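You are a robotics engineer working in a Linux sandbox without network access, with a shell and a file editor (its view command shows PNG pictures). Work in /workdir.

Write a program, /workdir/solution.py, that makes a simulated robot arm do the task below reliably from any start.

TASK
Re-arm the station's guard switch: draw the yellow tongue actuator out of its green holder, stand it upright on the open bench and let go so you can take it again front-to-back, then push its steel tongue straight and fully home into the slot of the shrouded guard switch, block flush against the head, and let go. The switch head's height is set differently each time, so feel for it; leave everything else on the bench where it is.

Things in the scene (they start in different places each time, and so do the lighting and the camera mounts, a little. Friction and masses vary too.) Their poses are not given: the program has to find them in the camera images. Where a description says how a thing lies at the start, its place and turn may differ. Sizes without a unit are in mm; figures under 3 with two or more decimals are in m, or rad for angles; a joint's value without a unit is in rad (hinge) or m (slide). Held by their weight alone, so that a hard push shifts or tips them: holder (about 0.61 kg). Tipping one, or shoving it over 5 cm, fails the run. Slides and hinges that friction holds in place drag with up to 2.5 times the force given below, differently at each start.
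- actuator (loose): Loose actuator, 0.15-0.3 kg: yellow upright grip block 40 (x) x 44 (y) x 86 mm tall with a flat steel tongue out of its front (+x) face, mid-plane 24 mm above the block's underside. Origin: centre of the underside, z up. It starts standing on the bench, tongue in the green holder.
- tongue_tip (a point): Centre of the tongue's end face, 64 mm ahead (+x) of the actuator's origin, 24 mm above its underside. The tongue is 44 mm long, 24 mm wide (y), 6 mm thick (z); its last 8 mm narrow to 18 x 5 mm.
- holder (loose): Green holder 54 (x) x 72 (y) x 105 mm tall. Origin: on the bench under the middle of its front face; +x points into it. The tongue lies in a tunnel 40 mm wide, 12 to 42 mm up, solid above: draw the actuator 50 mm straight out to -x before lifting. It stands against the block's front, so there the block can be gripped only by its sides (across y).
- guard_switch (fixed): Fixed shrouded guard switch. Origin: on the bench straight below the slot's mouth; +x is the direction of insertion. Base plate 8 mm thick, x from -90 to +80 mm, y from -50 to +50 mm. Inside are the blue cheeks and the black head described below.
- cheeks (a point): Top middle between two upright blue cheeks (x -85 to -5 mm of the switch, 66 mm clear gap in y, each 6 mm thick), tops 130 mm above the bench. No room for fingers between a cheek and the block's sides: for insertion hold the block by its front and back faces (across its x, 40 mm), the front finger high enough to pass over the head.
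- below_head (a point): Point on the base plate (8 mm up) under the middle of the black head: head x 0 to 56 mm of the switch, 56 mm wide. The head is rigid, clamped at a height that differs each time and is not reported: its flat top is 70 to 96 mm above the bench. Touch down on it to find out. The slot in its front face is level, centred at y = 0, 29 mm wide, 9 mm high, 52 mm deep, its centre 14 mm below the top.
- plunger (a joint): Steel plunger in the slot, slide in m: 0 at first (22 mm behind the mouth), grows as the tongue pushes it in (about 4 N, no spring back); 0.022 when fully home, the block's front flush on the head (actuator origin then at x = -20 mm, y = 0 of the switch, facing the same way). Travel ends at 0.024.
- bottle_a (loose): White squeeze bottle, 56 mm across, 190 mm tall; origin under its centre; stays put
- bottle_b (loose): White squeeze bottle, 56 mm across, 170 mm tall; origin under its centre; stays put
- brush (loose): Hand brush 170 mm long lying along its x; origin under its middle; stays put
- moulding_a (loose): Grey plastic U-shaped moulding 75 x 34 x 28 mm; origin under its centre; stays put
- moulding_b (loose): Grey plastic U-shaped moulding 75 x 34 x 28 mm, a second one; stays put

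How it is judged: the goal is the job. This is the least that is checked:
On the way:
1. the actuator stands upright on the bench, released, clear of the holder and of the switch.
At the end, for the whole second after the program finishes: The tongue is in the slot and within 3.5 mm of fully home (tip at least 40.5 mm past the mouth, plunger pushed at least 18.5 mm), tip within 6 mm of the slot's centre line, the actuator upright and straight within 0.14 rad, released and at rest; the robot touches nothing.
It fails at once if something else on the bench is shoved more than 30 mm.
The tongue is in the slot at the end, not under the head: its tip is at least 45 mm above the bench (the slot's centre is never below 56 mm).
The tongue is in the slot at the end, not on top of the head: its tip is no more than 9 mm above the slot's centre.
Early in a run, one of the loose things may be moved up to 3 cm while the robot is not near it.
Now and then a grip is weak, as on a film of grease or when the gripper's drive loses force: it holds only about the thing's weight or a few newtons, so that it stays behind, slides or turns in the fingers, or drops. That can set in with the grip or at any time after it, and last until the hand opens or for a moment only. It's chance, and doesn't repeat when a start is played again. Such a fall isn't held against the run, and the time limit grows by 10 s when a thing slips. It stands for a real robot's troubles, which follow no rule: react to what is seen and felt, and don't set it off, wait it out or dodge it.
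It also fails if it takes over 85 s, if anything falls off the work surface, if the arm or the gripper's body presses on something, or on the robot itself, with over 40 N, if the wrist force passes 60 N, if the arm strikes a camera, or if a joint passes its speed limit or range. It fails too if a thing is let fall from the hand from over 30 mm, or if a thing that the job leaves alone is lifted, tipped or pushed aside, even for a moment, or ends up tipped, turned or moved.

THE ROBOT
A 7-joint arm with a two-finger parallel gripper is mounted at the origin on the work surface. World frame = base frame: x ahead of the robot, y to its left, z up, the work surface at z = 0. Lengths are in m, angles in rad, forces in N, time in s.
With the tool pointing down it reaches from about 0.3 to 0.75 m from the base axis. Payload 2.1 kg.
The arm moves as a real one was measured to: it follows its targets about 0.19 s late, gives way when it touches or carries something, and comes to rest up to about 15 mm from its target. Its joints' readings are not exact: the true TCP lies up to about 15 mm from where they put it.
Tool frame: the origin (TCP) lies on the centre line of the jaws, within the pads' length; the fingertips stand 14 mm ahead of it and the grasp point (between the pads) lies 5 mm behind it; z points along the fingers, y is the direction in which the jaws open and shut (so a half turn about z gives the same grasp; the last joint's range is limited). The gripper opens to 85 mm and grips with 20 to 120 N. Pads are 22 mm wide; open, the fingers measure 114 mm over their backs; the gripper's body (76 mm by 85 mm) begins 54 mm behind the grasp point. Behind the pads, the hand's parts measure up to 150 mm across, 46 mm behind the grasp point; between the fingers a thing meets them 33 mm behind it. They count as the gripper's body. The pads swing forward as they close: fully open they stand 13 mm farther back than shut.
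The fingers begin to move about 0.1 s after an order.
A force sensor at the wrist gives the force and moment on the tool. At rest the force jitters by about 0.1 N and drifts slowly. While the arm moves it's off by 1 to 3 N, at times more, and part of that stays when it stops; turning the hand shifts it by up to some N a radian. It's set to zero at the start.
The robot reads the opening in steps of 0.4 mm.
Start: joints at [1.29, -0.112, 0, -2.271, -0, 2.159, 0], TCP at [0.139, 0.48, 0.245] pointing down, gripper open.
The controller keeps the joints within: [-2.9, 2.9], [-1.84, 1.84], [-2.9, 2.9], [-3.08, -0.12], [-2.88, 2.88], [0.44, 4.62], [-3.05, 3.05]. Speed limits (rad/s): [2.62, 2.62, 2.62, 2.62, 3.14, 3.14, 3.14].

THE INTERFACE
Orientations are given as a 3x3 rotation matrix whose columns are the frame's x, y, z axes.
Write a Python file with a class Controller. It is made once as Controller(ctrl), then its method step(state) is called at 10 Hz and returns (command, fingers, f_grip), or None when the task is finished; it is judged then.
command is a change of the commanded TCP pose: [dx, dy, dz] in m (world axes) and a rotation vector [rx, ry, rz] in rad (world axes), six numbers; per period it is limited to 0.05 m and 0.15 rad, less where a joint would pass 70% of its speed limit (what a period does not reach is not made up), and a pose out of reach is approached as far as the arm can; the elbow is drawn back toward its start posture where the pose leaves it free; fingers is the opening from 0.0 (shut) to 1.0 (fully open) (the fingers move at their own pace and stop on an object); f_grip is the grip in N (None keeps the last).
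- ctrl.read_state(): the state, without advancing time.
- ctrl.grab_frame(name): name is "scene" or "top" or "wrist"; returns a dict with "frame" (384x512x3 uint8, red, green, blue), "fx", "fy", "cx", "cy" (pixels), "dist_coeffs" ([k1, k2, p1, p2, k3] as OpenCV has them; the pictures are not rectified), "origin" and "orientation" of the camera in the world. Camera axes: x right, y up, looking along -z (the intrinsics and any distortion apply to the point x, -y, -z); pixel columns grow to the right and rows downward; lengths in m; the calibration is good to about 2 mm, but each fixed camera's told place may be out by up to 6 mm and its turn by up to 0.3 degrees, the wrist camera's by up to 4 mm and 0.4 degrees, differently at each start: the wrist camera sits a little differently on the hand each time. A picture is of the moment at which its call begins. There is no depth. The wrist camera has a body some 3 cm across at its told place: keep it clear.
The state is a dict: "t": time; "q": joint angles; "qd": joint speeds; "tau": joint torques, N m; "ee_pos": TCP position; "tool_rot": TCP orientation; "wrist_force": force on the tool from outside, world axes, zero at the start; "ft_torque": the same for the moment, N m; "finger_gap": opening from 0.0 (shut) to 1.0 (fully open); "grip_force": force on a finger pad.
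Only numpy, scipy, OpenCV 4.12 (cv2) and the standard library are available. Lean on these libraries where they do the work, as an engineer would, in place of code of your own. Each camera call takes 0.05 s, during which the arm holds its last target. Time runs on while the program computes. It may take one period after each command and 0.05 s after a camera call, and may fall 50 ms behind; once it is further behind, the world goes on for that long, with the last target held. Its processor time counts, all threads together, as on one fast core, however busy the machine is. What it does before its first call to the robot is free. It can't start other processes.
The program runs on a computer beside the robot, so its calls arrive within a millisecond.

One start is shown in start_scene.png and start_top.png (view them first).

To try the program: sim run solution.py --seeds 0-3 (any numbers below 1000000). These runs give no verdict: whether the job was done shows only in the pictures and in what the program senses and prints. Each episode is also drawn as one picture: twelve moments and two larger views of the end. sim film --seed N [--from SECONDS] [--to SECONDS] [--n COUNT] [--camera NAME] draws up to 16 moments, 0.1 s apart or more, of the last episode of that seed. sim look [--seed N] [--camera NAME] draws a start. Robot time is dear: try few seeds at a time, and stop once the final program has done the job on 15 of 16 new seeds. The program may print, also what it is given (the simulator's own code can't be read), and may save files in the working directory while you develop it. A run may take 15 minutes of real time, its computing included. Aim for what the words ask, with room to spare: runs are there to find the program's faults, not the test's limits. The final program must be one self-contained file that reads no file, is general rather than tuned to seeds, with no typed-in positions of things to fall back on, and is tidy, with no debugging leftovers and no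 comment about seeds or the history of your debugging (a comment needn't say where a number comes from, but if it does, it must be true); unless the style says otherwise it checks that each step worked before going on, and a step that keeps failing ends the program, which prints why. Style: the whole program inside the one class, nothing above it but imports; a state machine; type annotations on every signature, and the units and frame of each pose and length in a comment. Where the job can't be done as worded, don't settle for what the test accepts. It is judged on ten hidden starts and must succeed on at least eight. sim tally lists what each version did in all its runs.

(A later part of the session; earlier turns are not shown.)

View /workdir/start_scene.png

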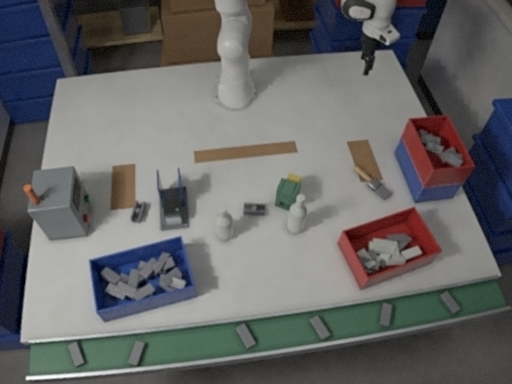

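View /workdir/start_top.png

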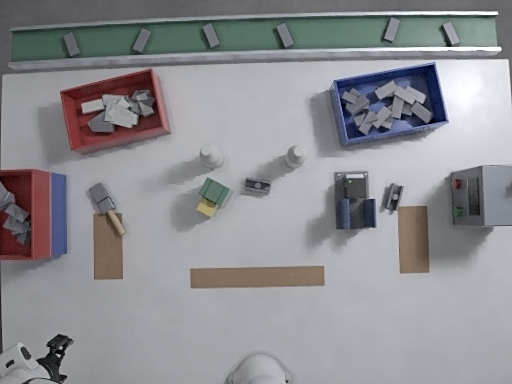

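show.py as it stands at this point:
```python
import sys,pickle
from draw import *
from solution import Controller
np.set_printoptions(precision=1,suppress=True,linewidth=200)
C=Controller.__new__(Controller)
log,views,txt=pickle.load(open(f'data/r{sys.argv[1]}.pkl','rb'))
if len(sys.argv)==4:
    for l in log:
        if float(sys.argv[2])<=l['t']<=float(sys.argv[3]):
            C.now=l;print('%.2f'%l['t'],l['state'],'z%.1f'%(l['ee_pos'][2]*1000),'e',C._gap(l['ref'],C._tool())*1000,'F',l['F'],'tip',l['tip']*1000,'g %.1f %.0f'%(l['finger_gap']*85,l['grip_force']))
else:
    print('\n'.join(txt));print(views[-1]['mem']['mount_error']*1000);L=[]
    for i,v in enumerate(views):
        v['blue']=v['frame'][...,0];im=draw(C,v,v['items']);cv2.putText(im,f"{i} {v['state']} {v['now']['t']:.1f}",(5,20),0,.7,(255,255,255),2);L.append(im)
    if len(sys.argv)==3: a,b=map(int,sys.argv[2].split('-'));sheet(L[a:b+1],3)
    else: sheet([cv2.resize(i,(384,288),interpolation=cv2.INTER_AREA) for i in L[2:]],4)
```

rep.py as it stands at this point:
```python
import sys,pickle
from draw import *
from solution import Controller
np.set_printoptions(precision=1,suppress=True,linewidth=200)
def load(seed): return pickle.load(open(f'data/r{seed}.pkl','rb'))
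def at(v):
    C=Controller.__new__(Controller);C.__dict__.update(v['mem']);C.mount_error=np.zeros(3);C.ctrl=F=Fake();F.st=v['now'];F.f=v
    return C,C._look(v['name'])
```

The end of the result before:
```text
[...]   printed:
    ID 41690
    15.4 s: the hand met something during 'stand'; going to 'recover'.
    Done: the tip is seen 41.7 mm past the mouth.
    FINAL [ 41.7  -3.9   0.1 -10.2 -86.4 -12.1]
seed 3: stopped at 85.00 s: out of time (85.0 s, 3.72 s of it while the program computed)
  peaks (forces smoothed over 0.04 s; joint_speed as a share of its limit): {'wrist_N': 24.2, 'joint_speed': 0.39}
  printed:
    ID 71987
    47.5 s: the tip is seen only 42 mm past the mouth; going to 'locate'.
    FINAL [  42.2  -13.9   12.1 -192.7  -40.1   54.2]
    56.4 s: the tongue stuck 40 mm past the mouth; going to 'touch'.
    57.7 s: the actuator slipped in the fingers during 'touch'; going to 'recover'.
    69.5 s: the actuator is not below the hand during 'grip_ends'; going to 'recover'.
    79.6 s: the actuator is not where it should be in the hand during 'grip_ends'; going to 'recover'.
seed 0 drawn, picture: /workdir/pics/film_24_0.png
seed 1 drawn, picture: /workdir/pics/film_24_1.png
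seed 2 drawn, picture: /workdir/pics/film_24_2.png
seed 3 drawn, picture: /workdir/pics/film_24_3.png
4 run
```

```bash
cd /workdir; python3 show.py 0 | sed -n '20,200p'; python3 show.py 0 12-23 >/dev/null; cp m.png m2.png; python3 show.py 3 15-26 | sed -n '25,200p'; python3 show.py 2 14.3 16
```

View /workdir/m2.png

View /workdir/m.png

```text
28.3 held 12 0.96 [-1.3 -0.3 64.5] [ 0.1 -0.2  0.4  1.  -1.5 -4.1]
28.3 == touch
30.0 held 13 0.89 [-1.4 -0.3 64.4] [ 0.  -0.2  0.3  0.7 -1.6 -2.5]
30.0 sw 13 True 0.95 [ 483.  -219.4   73.7  -14.1   -3.   103.2] 76.0 [-50.2   2.2  91.2]
31.6 held 14 0.91 [-2.6  0.1 63.4] [-1.2  0.2 -0.7 -0.  -9.5  0.2]
31.6 sw 14 True 0.92 [ 483.3 -215.9   74.3  -22.5   -6.6  117.6] 76.0 [13.2 -6.3 91. ]
33.1 held 15 0.88 [-1.6 -0.2 63.9] [-0.2 -0.  -0.3  2.  18.6 -1.1]
33.1 head_top 74.38
33.1 == align
35.6 held 16 0.97 [-1.1 -0.1 64.3] [ 0.3 -0.   0.1  0.2 22.   2.2]
35.6 sw 16 True 0.88 [ 483.3 -217.1   72.8  -13.1   -6.4  110.4] 74.38 [-11.9   1.9  -0.6]
37.7 held 17 0.88 [-1.4 -0.2 64. ] [-0.  -0.  -0.2  0.7 27.7  1.6]
37.7 == recover
38.1 held 18 0.88 [-1.5 -0.2 64.1] [-0.1 -0.   0.   0.9 30.9  0.9]
41.8 == locate
43.4 act 20 0.86 [ 413.4 -226.4    7.7  -18.2  -12.8  107.6] d [ 1.3 -0.7 -3.3 26.3 -0.1  0.2]
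43.4 == grip_ends
45.8 act 21 0.99 [ 411.5 -225.8   10.9  -20.1   -8.9  105.6] d [-1.9  0.7  3.2 -2.1  3.8 -2.1]
47.6 held 22 0.87 [ 0.3  0.  75.7] [-1.3  0.   0.  -4.7 -2.8  0.6]
47.6 == carry
47.9 == touch
49.8 held 23 0.84 [ 1.1 -0.3 84.2] [ 0.9 -0.3  8.5  0.4 -3.9 -3.3]
49.8 == recover
50.2 held 24 0.83 [ 1.1 -0.3 84.6] [ 0.9 -0.3  9.  -1.4 -5.7 -4.9]
53.4 == recover
53.8 held 25 0.88 [ 1.3  0.1 84.7] [ 0.2  0.4  0.  -5.2  6.1 -2.6]
55.4 == locate
56.9 act 27 0.96 [ 372.  -231.6   -0.3  -20.9  -15.2  123.9] d [  1.3  -0.8  -0.6  -5.2 -13.1   5.2]
56.9 == grip_ends
59.3 act 28 0.88 [ 370.3 -231.     0.9  -12.9   -4.7  115.3] d [-1.7  0.6  1.1  7.4 10.8 -8.6]
61.2 held 29 0.93 [-0.   0.1 75. ] [-1.2  0.1 -0.3 -9.8  5.8 -2. ]
61.2 == carry
61.4 == touch
63.3 held 30 0.83 [-0.  -0.2 75.2] [ 0.  -0.3  0.2  1.6 -1.5 -4.7]
63.3 sw 30 True 0.85 [ 482.9 -219.9   72.5  -15.5   -3.8  103.5] 74.38 [-49.    2.2  46.6]
64.9 held 31 0.8 [ 0.1  0.3 72.9] [ 0.1  0.1 -2.1  5.9 12.6  3.1]
64.9 sw 31 True 0.89 [ 482.8 -216.2   74.3  -21.5   -3.4  117.8] 74.38 [13.7 -4.3 45. ]
68.1 held 32 0.84 [-1.   0.3 73.1] [-1.   0.2 -1.9  3.8 -1.1 -2.7]
68.1 head_top 72.31
68.1 == align
70.8 held 33 0.91 [ 0.5  0.1 73.7] [ 0.6  0.  -1.4  1.9 17.2  0.3]
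70.8 sw 33 True 0.84 [ 483.1 -217.2   72.5  -13.1   -4.7  109.6] 72.31 [-12.7   1.3  -0.6]
72.1 held 34 0.77 [ 1.9  0.3 72.5] [ 2.   0.2 -2.6  4.8 48.3  2.8]
72.1 sw 34 True 0.83 [ 483.  -216.7   72.8  -15.    -4.6  112.2] 72.31 [-4.  -1.1 -0.6]
72.1 == insert
77.9 == release
80.6 == verify
80.7 sw 35 True 0.91 [ 482.1 -214.7   74.6  -22.2  -10.3  114.5] 72.31 
80.7 act 35 0.97 [ 462.2 -219.9   37.2  -27.1  -84.4  102.4] d [ -1.7  -0.9  -0.3  -5.6 -75.4 -11.3]
[-3.3  0.4  2.5]
33.3 sw 14 True 0.98 [ 445.   296.9   74.1   12.7  -20.9 -298.6] 96.0 [ 13.7  -0.6 112.5]
34.9 held 15 0.89 [ 0.1  0.  65.7] [-0.1  0.1  0.6 -3.4 -2.7  3.3]
34.9 head_top 95.41
34.9 == align
37.5 held 16 0.95 [ 1.7 -0.1 65.4] [ 1.4 -0.   0.3 -1.9 15.   1.9]
37.5 sw 16 True 0.99 [ 444.2  295.9   74.3   13.4  -18.4 -296.6] 95.41 [-12.   -0.5  -0.7]
38.8 held 17 0.92 [-0.1  0.1 65.6] [-0.3  0.1  0.5 -4.9 -4.6  1.8]
38.8 sw 17 True 0.96 [ 444.4  296.5   74.6   18.3  -19.4 -296.4] 95.41 [-3.9 -0.2  0.2]
38.8 == insert
44.7 == release
47.4 == verify
47.5 sw 18 True 0.92 [ 446.3  298.1   74.7   13.4  -21.9 -294.1] 95.41 
47.5 act 18 0.89 [ 420.2  282.9   71.4 -184.2  -33.6 -241.3] d [  -5.9  -19.8   10.3 -204.9   19.8   53. ]
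47.5 == locate
48.9 act 20 0.84 [ 421.5  294.6   58.2 -103.9  -99.4 -276.5] d [  1.3  11.7 -13.2  71.7 -77.6 -27.3]
48.9 == reseat
50.5 act 21 0.84 [ 423.   291.3   63.3 -110.1  -72.5 -256.2] d [ 1.5 -3.2  5.1 -3.3 28.5 18.6]
52.4 held 22 0.82 [-7.   1.1 72.2] [ 2.9  1.1  1.6 -0.6 38.5 -1. ]
52.4 == insert
56.4 == touch
57.7 held 23 0.54 [ 1.1  1.5 78.6] [ 8.1  0.4  6.4 -3.3 59.6  3.9]
57.7 == recover
58.2 held 24 0.53 [ 1.3  1.4 78.5] [ 8.2  0.3  6.3 -3.8 61.6  1.8]
62.2 == locate
63.8 act 26 0.73 [ 320.6  343.3   -5.1   73.   -40.  2883.7] d [  -16.7    11.6   -18.9   -31.3    70.9 -3104.7]
63.8 == grip_ends
69.5 act 27 0.51 [ 327.3  339.4    4.1    7.5  -11.3 2849.8] d [  6.7  -3.9   9.1 -26.1 -41.5 -35.1]
69.5 == recover
71.2 == locate
75.0 act 29 0.88 [ 345.4  335.5    2.5  -30.6 -238.2 -280.4] d [  24.8   -7.9    7.5 -289.3   41.3 3105.6]
75.0 == grip_ends
77.8 act 30 0.83 [ 345.4  334.8    5.2  -26.5 -241.5 -274.3] d [-0.1 -0.7  2.8  2.9 -3.7  6.6]
79.6 held 31 0.49 [-1.9  0.6 71.4] [-0.8  0.6 -5.4 -4.3 15.3 -2.5]
79.6 == recover
80.0 held 32 0.53 [31.4  0.6 61.4] [ 33.4   0.  -10.   -0.3 396.   -1.6]
82.2 == locate
83.7 act 34 0.83 [ 337.   338.9    0.2   42.6  -23.4 -319.4] d [ 10.9  -0.4  -7.5  19.8 -14.9 -45.1]
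83.7 == grip_ends
[-0.8 -0.6  3.1]
14.31 stand z81.1 e [ 2.9 -1.1  1.1 -2.9 -8.9 -0.5] F [ 0.1 -0.  -3.2] tip [-154.8   42.3   35.7] g 43.0 92
14.41 stand z80.8 e [ 1.8 -0.4  1.4 -2.6 -8.6  0.1] F [ 0.1 -0.6 -2.6] tip [-153.5   41.9   35.5] g 43.0 92
14.51 stand z81.5 e [ 0.4  0.1 -1.3 -2.2 -6.4  0.5] F [0. 0. 0.] tip [-152.    41.8   36.4] g 43.0 92
14.61 stand z81.9 e [-0.4  0.3 -3.7 -2.  -4.2  0.4] F [0.1 0.3 0.1] tip [-151.1   41.9   36.9] g 43.0 92
14.71 stand z82.0 e [-1.2  0.4 -5.8 -1.3 -0.8  0.4] F [0.4 0.4 0.2] tip [-150.1   42.1   37.2] g 43.0 92
14.81 stand z81.4 e [-1.5  0.3 -7.2 -0.5  2.5  0.1] F [ 0.1  0.2 -0. ] tip [-149.7   42.3   36.9] g 43.0 92
14.91 stand z79.8 e [-1.1  0.1 -7.6 -0.2  3.5 -0.1] F [-0.3  0.1  0.3] tip [-150.1   42.4   35.4] g 43.0 92
15.01 stand z77.8 e [-0.5 -0.1 -7.5  0.   3.1 -0.2] F [-0.2  0.   0.3] tip [-150.7   42.3   33.3] g 43.0 92
15.11 stand z75.5 e [-0.1 -0.1 -7.3  0.3  2.5 -0.3] F [-0.6  0.5  0.2] tip [-151.1   42.3   31. ] g 43.0 92
15.21 stand z73.2 e [ 0.1 -0.2 -7.   0.2  1.8 -0.2] F [ 0.3  0.6 -0.1] tip [-151.4   42.3   28.6] g 43.0 92
15.31 stand z71.0 e [ 0.2 -0.4 -6.8 -0.1  1.   0.3] F [-0.   0.1  0.5] tip [-151.6   42.4   26.3] g 43.0 92
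15.41 recover z68.8 e [0. 0. 0. 0. 0. 0.] F [-5.9  3.  22.7] tip [-152.    42.5   24. ] g 43.0 95
15.51 recover z68.8 e [-0.5 -0.  -0.  -0.1  1.5 -0.1] F [-0.8  0.8  4.5] tip [-151.4   42.7   24.2] g 43.0 93
15.61 recover z69.0 e [-0.6  0.1 -0.2 -0.1  1.8  0.1] F [0.1 0.2 0.7] tip [-151.3   42.7   24.4] g 43.0 92
15.71 recover z69.0 e [-0.5  0.2 -0.2 -0.2  1.9  0.4] F [0.1 0.2 0.3] tip [-151.3   42.5   24.4] g 43.0 92
15.81 recover z68.9 e [-0.5  0.2 -2.2 -0.5  1.8  0.7] F [0. 0. 0.] tip [-151.7   42.4   25.3] g 43.0 92
```

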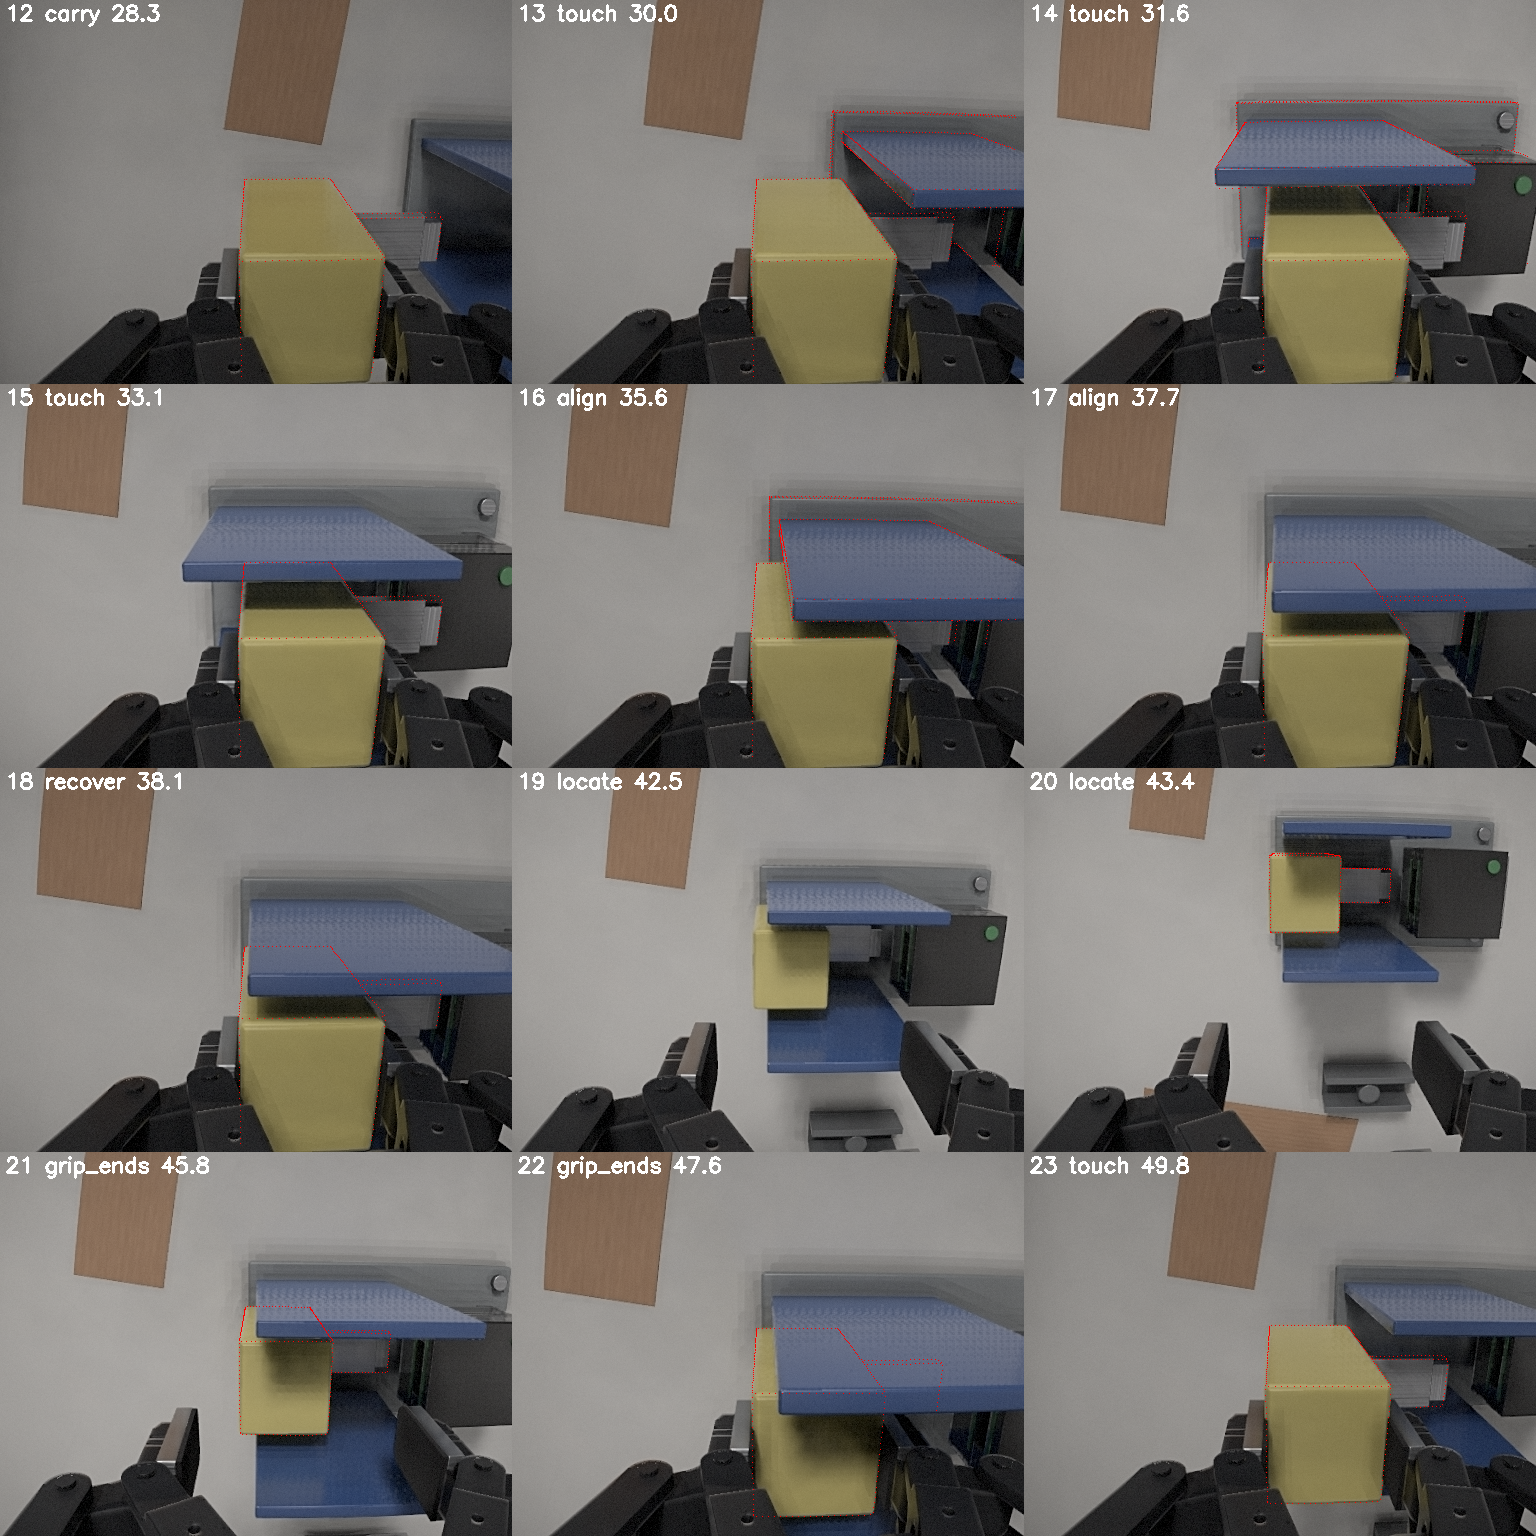

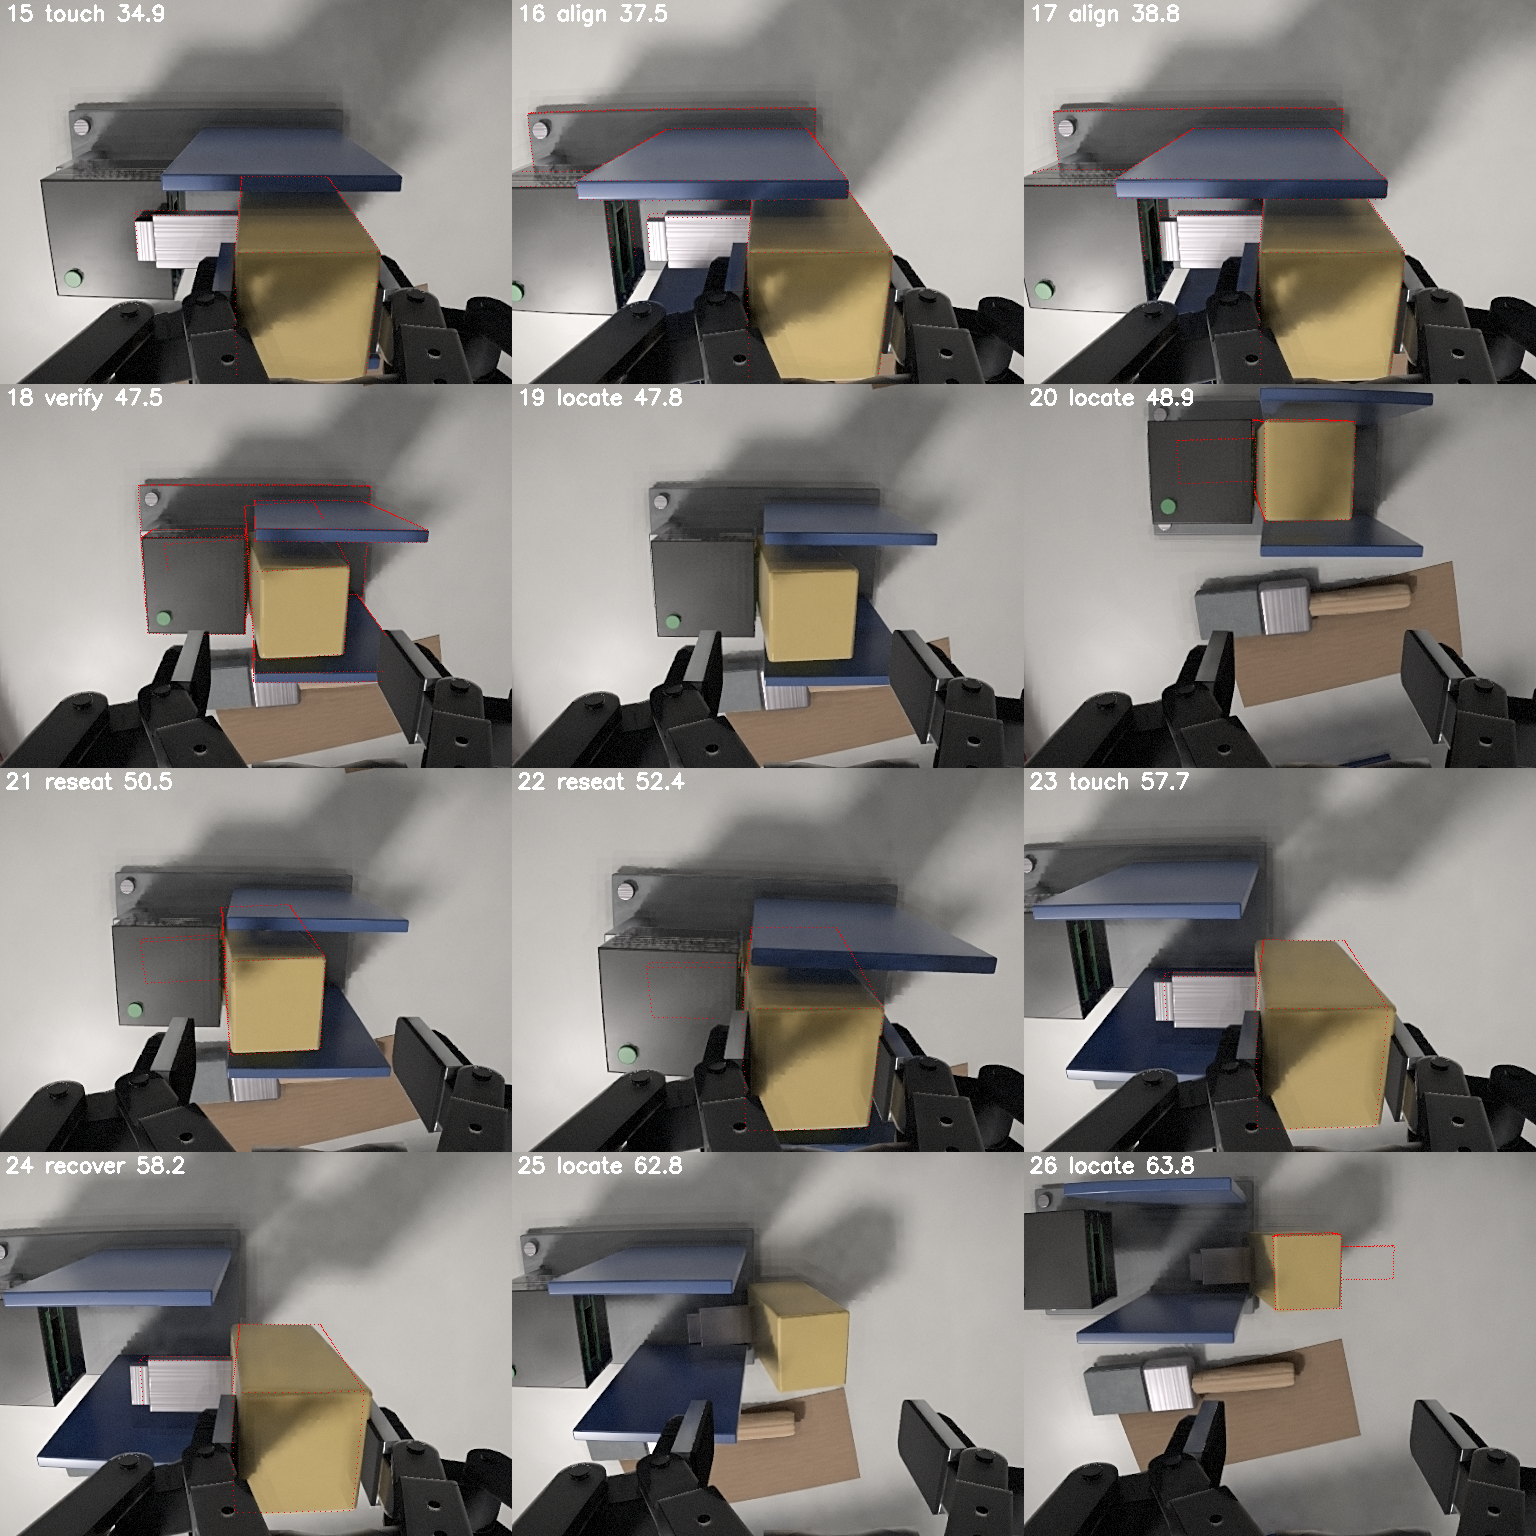

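```bash
cd /workdir; python3 show.py 0 47 49.9; echo; python3 show.py 3 43.6 46; echo; python3 show.py 3 51.9 58 | awk 'NR%2'; python3 - <<'E'
from rep import *
L=[]
for s in(0,1,2,3):
    for v in load(s)[1]:
        if v['state']!='verify':continue
        C,w=at(v);C._fit_switch(w,.009,[(C.actuator,[C.BLOCK])])
        g=C.switch@C._pose((.0428,0,C.head_top-.012),(0,-.081,0))@C._pose(np.negative(C.TIP))
        e=C._outline(w,g,[C.BLOCK],.002,C._fixtures());e=e[e[:,2]>.085]
        sc,p=C._search(w,g,e,C._grid(C._span(.02,.001),C._span(.004,.001),C._span(.003,.003))@g[:3,:3].T,1.5)
        q,p=C._refine(w,p,e,(.005,.003,.002,.001,.001,.03))
        print(s,sc,q,C._gap(np.linalg.inv(C.switch)@p@C._pose(C.TIP),C._pose((0,0,C.head_top-.014)))*1000, C._apply(np.linalg.inv(C.switch),w['origin'])*1000)
        L.append(draw(C,w,[(p,[C.BLOCK]),(C.switch,(*C.CHEEKS,C._head(C.head_top)))],4)[600:1120,900:1412])
sheet(L,3)
E
```

View /workdir/m.png

```text
47.01 grip_ends z85.5 e [ 0.7 -0.5  0.4 -4.7 -6.5  0. ] F [ 0.2 -0.3 -0.4] tip [0. 0. 0.] g 69.9 0
47.11 grip_ends z86.1 e [-0.3  0.1 -0.2 -3.6 -4.5  0. ] F [ 0.  -0.4  0.2] tip [0. 0. 0.] g 69.9 0
47.21 grip_ends z86.4 e [-1.2  0.6 -0.5 -1.8 -1.2  0.2] F [ 0.3 -0.2 -0.4] tip [0. 0. 0.] g 69.9 0
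47.31 grip_ends z86.6 e [-1.8  0.9 -0.7 -0.5  1.3  0.5] F [ 0.5 -0.1  0.1] tip [0. 0. 0.] g 57.2 0
47.41 grip_ends z86.3 e [-1.6  0.8 -0.4 -0.1  2.   0.6] F [-0.1  0.1 -0. ] tip [0. 0. 0.] g 41.9 0
47.51 grip_ends z87.5 e [-1.7  0.9 -1.6  1.3  4.4  0.7] F [ 0.4 -0.9 -1.4] tip [0. 0. 0.] g 38.4 91
47.61 carry z86.6 e [-0.3  0.1  1.3  0.2  2.5  0.9] F [-0.6 -0.4  0.2] tip [ -8.7   1.1 -30. ] g 38.4 92
47.76 carry z86.5 e [-0.2  0.1  3.4  0.2  2.4  1. ] F [ 0.3 -0.5  0.7] tip [ -8.8   1.2 -30. ] g 38.4 92
47.86 touch z86.6 e [-0.7 -0.   4.2  0.3  2.4  1. ] F [ 0.7 -0.4 -0.5] tip [ -8.8   1.2 -30. ] g 38.4 92
47.96 touch z86.6 e [-2.  -0.1  6.4  0.5  2.2  1.3] F [ 0.5 -0.4 -1.2] tip [ -8.7   1.1 -29.9] g 38.4 92
48.06 touch z86.6 e [-4.1 -0.4 10.   0.7  1.8  1.5] F [ 0.4 -0.5 -1.9] tip [ -8.7   1.2 -29.9] g 38.4 92
48.16 touch z86.9 e [-6.6 -0.8 14.4  1.1  1.2  1.8] F [ 0.4 -0.6 -2.3] tip [ -8.8   1.2 -29.6] g 38.4 92
48.26 touch z88.3 e [-8.8 -1.4 18.5  1.  -0.6  1.7] F [ 0.5 -0.4 -2.4] tip [ -9.8   1.6 -28.3] g 38.4 92
48.36 touch z91.5 e [-10.5  -1.6  21.5   0.8  -3.    1.7] F [ 0.7 -0.3 -2.2] tip [-11.7   1.5 -25.1] g 38.4 92
48.46 touch z96.5 e [-11.8  -1.4  23.    0.9  -4.9   1.9] F [ 0.8 -0.  -2.9] tip [-14.2   1.  -20.2] g 38.4 92
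48.56 touch z102.9 e [-12.7  -0.8  23.5   1.3  -6.    2.1] F [-0.2  0.  -2.1] tip [-17.2   0.2 -13.9] g 38.4 92
48.66 touch z109.9 e [-13.1  -0.2  23.2   1.9  -6.6   2.2] F [ 0.4 -1.5 -1.9] tip [-20.8  -0.6  -6.8] g 38.4 92
48.76 touch z117.3 e [-13.1   0.1  22.4   2.3  -6.6   2.2] F [ 0.6 -0.9 -2.8] tip [-24.6  -1.    0.7] g 38.4 92
48.86 touch z124.8 e [-12.6   0.2  21.2   2.5  -6.3   2.1] F [ 0.2 -1.  -2.2] tip [-28.5  -1.2   8.2] g 38.4 92
48.96 touch z131.9 e [-11.7   0.1  19.5   2.6  -5.8   2.1] F [ 0.9 -0.9 -2. ] tip [-32.4  -1.1  15.5] g 38.4 92
49.06 touch z138.8 e [-10.4   0.   17.3   2.6  -5.    1.9] F [ 0.7 -1.3 -1.8] tip [-36.3  -1.   22.5] g 38.4 92
49.16 touch z145.1 e [-8.7 -0.1 14.6  2.6 -4.   1.6] F [ 0.2 -0.1 -1.6] tip [-39.9  -0.8  28.9] g 39.6 19
49.26 touch z150.8 e [-6.8 -0.2 11.2  2.7 -2.4  1.3] F [-0.3  0.  -2.2] tip [-43.   -0.6  34.7] g 38.0 96
49.36 touch z155.4 e [-4.4 -0.3  7.4  2.6 -1.   0.9] F [ 0.2  0.1 -1.6] tip [-45.7  -0.3  39.5] g 38.0 96
49.46 touch z159.0 e [-2.2 -0.4  3.8  2.7  0.7  0.6] F [ 0.3 -0.6 -1.8] tip [-47.8   0.   43.2] g 38.0 96
49.56 touch z161.3 e [-0.8 -0.5  1.5  2.8  2.2  0.2] F [ 0.2 -0.3 -1.7] tip [-49.1   0.3  45.6] g 38.0 96
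49.66 touch z162.3 e [-0.2 -0.7  0.5  2.4  2.1 -0.1] F [ 0.4 -0.3 -1.9] tip [-49.7   0.6  46.6] g 38.0 96
49.76 recover z162.1 e [ 0.4 -1.1  0.7  1.2  0.1 -0.5] F [ 0.4 -0.5 -2.2] tip [-50.2   1.2  46.3] g 38.0 96

43.61 insert z125.4 e [-1.5  0.6  1.1 -7.3 -0.3  3.3] F [-6.7  4.1 -1.7] tip [44.5 -0.  -1.3] g 38.8 91
43.71 insert z125.4 e [-1.3  0.5  1.1 -6.4  0.3  3. ] F [-6.5  3.8 -1.9] tip [44.5 -0.  -1.2] g 38.8 91
43.81 insert z125.5 e [-1.3  0.4  1.1 -5.4  1.   2.7] F [-6.4  4.  -1.6] tip [44.5 -0.  -1.1] g 38.8 91
43.91 insert z125.5 e [-1.2  0.4  1.  -4.6  1.7  2.3] F [-6.3  4.  -2. ] tip [44.5  0.  -1. ] g 38.8 91
44.01 insert z125.6 e [-1.   0.3  0.9 -3.9  2.4  1.9] F [-6.   3.8 -2.1] tip [44.5  0.1 -0.9] g 38.8 91
44.11 insert z125.7 e [-0.9  0.3  0.9 -3.3  2.9  1.6] F [-5.6  3.7 -2.2] tip [44.5  0.  -0.8] g 38.8 91
44.21 insert z125.8 e [-0.9  0.3  0.7 -3.   3.5  1.4] F [-5.9  3.5 -2.1] tip [44.5  0.1 -0.6] g 38.8 91
44.31 insert z125.8 e [-0.9  0.2  0.7 -2.7  3.7  1.3] F [-5.9  3.4 -2. ] tip [44.5  0.1 -0.5] g 38.8 91
44.41 insert z125.9 e [-0.8  0.2  0.6 -2.5  4.   1.2] F [-5.7  3.5 -2.1] tip [44.5  0.1 -0.5] g 38.8 91
44.51 insert z126.0 e [-0.7  0.2  0.5 -2.3  4.3  1. ] F [-5.5  3.3 -2. ] tip [44.4  0.1 -0.3] g 38.8 91
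44.61 insert z126.2 e [-0.8  0.2  0.4 -2.5  4.5  1.2] F [-5.9  3.  -1.8] tip [44.4  0.1 -0.1] g 38.8 91
44.71 release z126.2 e [-0.8  0.2  0.4 -2.4  4.5  1.3] F [-5.4  2.8 -2.1] tip [0. 0. 0.] g 38.8 91
44.81 release z126.2 e [-0.8  0.2  0.4 -2.5  4.5  1.3] F [-5.   3.  -2.2] tip [0. 0. 0.] g 38.8 91
44.91 release z128.6 e [-3.4  1.3 -2.1 -3.1 10.2  5.1] F [-0.6  0.4  2.2] tip [0. 0. 0.] g 51.9 0
45.01 release z133.1 e [-7.1  3.1 -6.6 -7.6 17.8 10.9] F [-0.5  0.2  2.8] tip [0. 0. 0.] g 59.9 0
45.11 release z135.7 e [ -9.6   3.9  -9.2 -10.6  22.1  15. ] F [-0.4 -0.1  2.5] tip [0. 0. 0.] g 59.9 0
45.21 release z135.8 e [ -9.9   4.1  -9.3 -10.3  21.7  15.3] F [-0.9  0.4  2.7] tip [0. 0. 0.] g 59.9 1
45.31 release z135.4 e [-9.4  4.  -8.9 -9.5 20.6 12.3] F [-0.5 -0.   3.3] tip [0. 0. 0.] g 59.9 0
45.41 release z134.7 e [-8.4  3.3 -8.1 -8.7 19.   8.8] F [-0.6  0.1  3.3] tip [0. 0. 0.] g 59.9 0
45.51 release z133.6 e [-7.   2.3 -7.  -7.4 16.7  5.7] F [-1.1  0.5  3.4] tip [0. 0. 0.] g 59.9 0
45.61 release z132.2 e [-5.5  1.6 -5.7 -5.7 13.7  3.2] F [-1.3  0.2  3.6] tip [0. 0. 0.] g 59.9 0
45.71 release z131.0 e [-4.2  1.2 -4.5 -4.  10.9  1.3] F [-1.1  0.   3.9] tip [0. 0. 0.] g 59.9 1
45.81 release z130.0 e [-3.5  1.2 -3.4 -2.7  8.8  0.4] F [0.4 0.4 2.9] tip [0. 0. 0.] g 59.9 0
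45.91 release z128.8 e [-3.1  1.4 -2.3 -1.4  7.1  0.4] F [-0.1 -0.1  2.8] tip [0. 0. 0.] g 59.9 0

51.96 reseat z132.6 e [-0.1 -0.8 -1.   1.4 -2.4  0.2] F [ 0.1 -0.1  0.1] tip [0. 0. 0.] g 69.9 0
52.16 reseat z132.6 e [-1.  -1.2 -1.1 -1.4  1.5  0.1] F [-2.7 -1.   4. ] tip [0. 0. 0.] g 42.3 5
52.36 insert z133.6 e [  0.9   5.1  -0.1  70.6 -36.6 -42.2] F [0. 0. 0.] tip [37.9 -6.1 -0.6] g 39.2 91
52.61 insert z133.7 e [  2.9  -0.2  -0.   40.1 -24.2 -24.2] F [-1.7 -3.6  3.8] tip [38.1 -1.2 -0.6] g 39.2 91
52.81 insert z133.9 e [  6.6  -0.3  -0.2  23.6 -22.6 -10.7] F [-2.1 -0.3  1. ] tip [38.  -2.3 -0.5] g 39.2 90
53.01 insert z133.7 e [ 10.1  -1.4   0.    9.8 -16.   -5.2] F [-4.6 -1.7  4.5] tip [38.  -1.9 -0.6] g 39.2 90
53.21 insert z133.8 e [ 13.6  -2.    0.    2.3 -13.1  -4.8] F [-6.5 -0.4  4.6] tip [38.1 -2.  -0.5] g 39.2 90
53.41 insert z133.9 e [ 16.9  -3.    0.1   2.3 -13.   -4.7] F [-8.4 -0.5  4.2] tip [38.2 -2.  -0.5] g 39.2 89
53.61 insert z134.0 e [ 20.1  -4.   -0.    2.1 -12.6  -5.6] F [-11.2   0.4   4.4] tip [38.5 -2.  -0.3] g 39.2 89
53.81 insert z134.1 e [ 23.3  -4.9  -0.    2.  -12.2  -7.8] F [-14.1   1.3   4.9] tip [38.9 -1.8 -0.2] g 39.2 88
54.01 insert z134.2 e [ 26.3  -5.7  -0.    2.2 -12.  -10.8] F [-18.2   1.9   6.2] tip [39.3 -1.7 -0.1] g 38.8 88
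54.21 insert z134.4 e [-0.6  0.2 -0.   0.   0.   0. ] F [-21.    2.9   7.3] tip [39.7 -1.7 -0.2] g 38.8 87
54.41 insert z134.3 e [-4.2  1.3 -0.  -0.1 -6.4  1.2] F [-8.4  0.8  2.4] tip [38.9 -1.9 -0.6] g 38.8 89
54.61 insert z134.3 e [-11.5   3.5  -0.2  -0.2  -6.3   1.6] F [-11.4   1.9   3.5] tip [39.1 -2.  -0.6] g 38.8 89
54.81 insert z134.1 e [-19.3   5.9  -0.1  -4.3   1.3   7.2] F [-7.   0.1  2.4] tip [38.4 -2.  -0.5] g 38.8 89
55.01 insert z133.5 e [-27.1   8.4   0.2  -7.5  16.7  11.5] F [-1.2 -0.4  0.2] tip [37.8 -2.1 -0.1] g 38.8 88
55.21 insert z133.3 e [-34.4  10.5   0.3  -5.9  22.2  14.2] F [ 6.6 -0.2 -3.6] tip [37.3 -2.2  0. ] g 38.8 88
55.41 insert z133.0 e [-39.2  11.8   0.5  -6.7  24.1  20.8] F [10.9 -1.9 -4.2] tip [36.3 -2.3 -0.1] g 38.8 89
55.61 insert z132.3 e [-29.4   8.9   1.1  -5.2  18.7  18.5] F [ 2.1 -3.1 -1.7] tip [23.5 -2.5 -0.9] g 38.8 94
55.81 insert z130.4 e [-5.   2.1  3.   0.9  7.9  5.1] F [ 0.2 -0.1 -5. ] tip [-2.3 -2.6 -2.8] g 38.8 93
56.01 insert z130.1 e [ 4.1 -1.4  3.3  2.7  5.5 -6.3] F [ 0.3 -0.3 -4.1] tip [-12.1  -1.2  -3. ] g 38.8 93
56.21 insert z130.9 e [ 2.3 -0.6  2.5  1.6  7.  -3. ] F [ 0.8 -0.4 -4.5] tip [-10.1  -1.6  -2.2] g 38.8 93
56.41 touch z132.0 e [-1.7  1.   2.1 -0.6  8.2  0. ] F [ 1.  -0.4 -4.2] tip [-6.9 -2.  -1.1] g 38.8 93
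56.61 touch z132.5 e [-9.8  3.2  6.6 -1.6  5.1 -1.3] F [ 0.4 -0.4 -4.3] tip [-6.6 -1.5 -0.6] g 38.8 93
56.81 touch z134.2 e [-19.3   5.1  12.5  -2.5   1.8  -4.3] F [ 1.2 -1.  -4.6] tip [-9.3  0.1  1.1] g 38.8 93
57.01 touch z139.7 e [-20.5   4.5  14.6  -1.5  -4.9  -5.5] F [ 1.1 -1.3 -3.9] tip [-20.6   1.4   6.7] g 38.8 93
57.21 touch z147.7 e [-14.6   3.2  11.5  -1.3  -8.9  -3.7] F [-0.3 -1.4 -3.4] tip [-34.6   1.1  14.9] g 38.8 93
57.41 touch z155.5 e [-4.9  0.8  4.4 -3.6 -5.4 -0.5] F [ 0.  -1.5 -4.8] tip [-45.5   0.7  23.2] g 38.8 93
57.61 touch z160.2 e [-0.9 -0.  -0.2 -6.9  0.9  0.7] F [ 0.6 -0.1 -4.1] tip [-49.2   0.6  28.2] g 38.8 93
57.86 recover z160.7 e [-0.7  0.4 -0.7 -5.7  1.5  1.1] F [ 0.9 -0.3 -4.4] tip [-49.2   0.   28.8] g 38.8 93
0 0.8088612834633067 1.0 [ 41.6  -1.5   4.6   0.5 -81.  -10.3] [-35.7  64.1 306.1]
1 0.7278439615286053 0.9404761904761905 [ 41.6  -2.    0.5   0.2 -81.   -4. ] [ -6.5 -70.8 304.1]
1 0.7135077900899207 0.9642857142857143 [ 41.4  -0.4   3.2  -0.3 -81.    9. ] [-11.3 -73.2 309.1]
2 0.7103996777581957 1.0 [ 41.4  -2.7   1.8   0.5 -81.  -11.3] [-35.8  72.5 307.5]
3 0.7287719185910339 0.9523809523809523 [ 41.2  -2.4   1.4   0.2 -81.   -3.9] [ -5.1 -70.9 316.9]
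```

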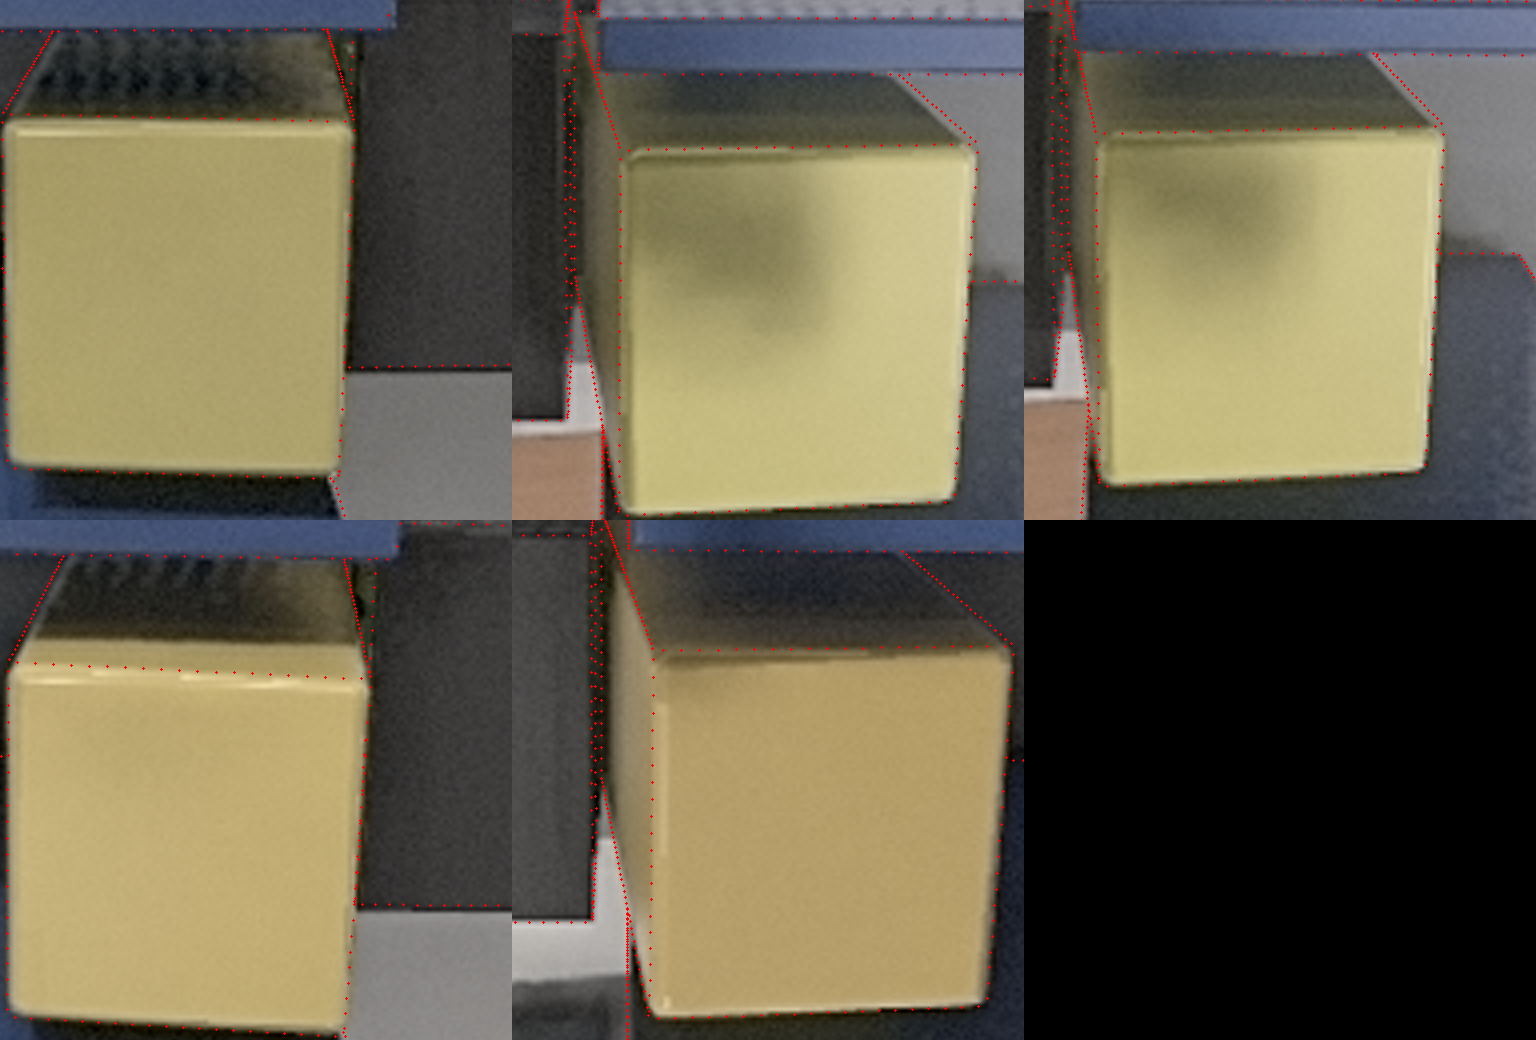

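View /workdir/pics/film_24_2.png

```bash
cd /workdir; python3 - <<'E'
from rep import *
L=[]
for s,i,c in((3,26,(0,60)),(3,13,(0,140)),(3,25,(0,130)),(3,8,(110,110)),(3,22,(80,130)),(1,8,(110,110))):
    v=load(s)[1][i];C,w=at(v);w['frame']=(255*(w['frame']/255)**.5).astype(np.uint8);C._fit_switch(w,.009)
    L.append(draw(C,w,[(C.switch,(C._head(C.head_top),))],3)[c[1]*3:c[1]*3+480,c[0]*3:c[0]*3+510])
sheet(L,3)
E
```

View /workdir/m.png

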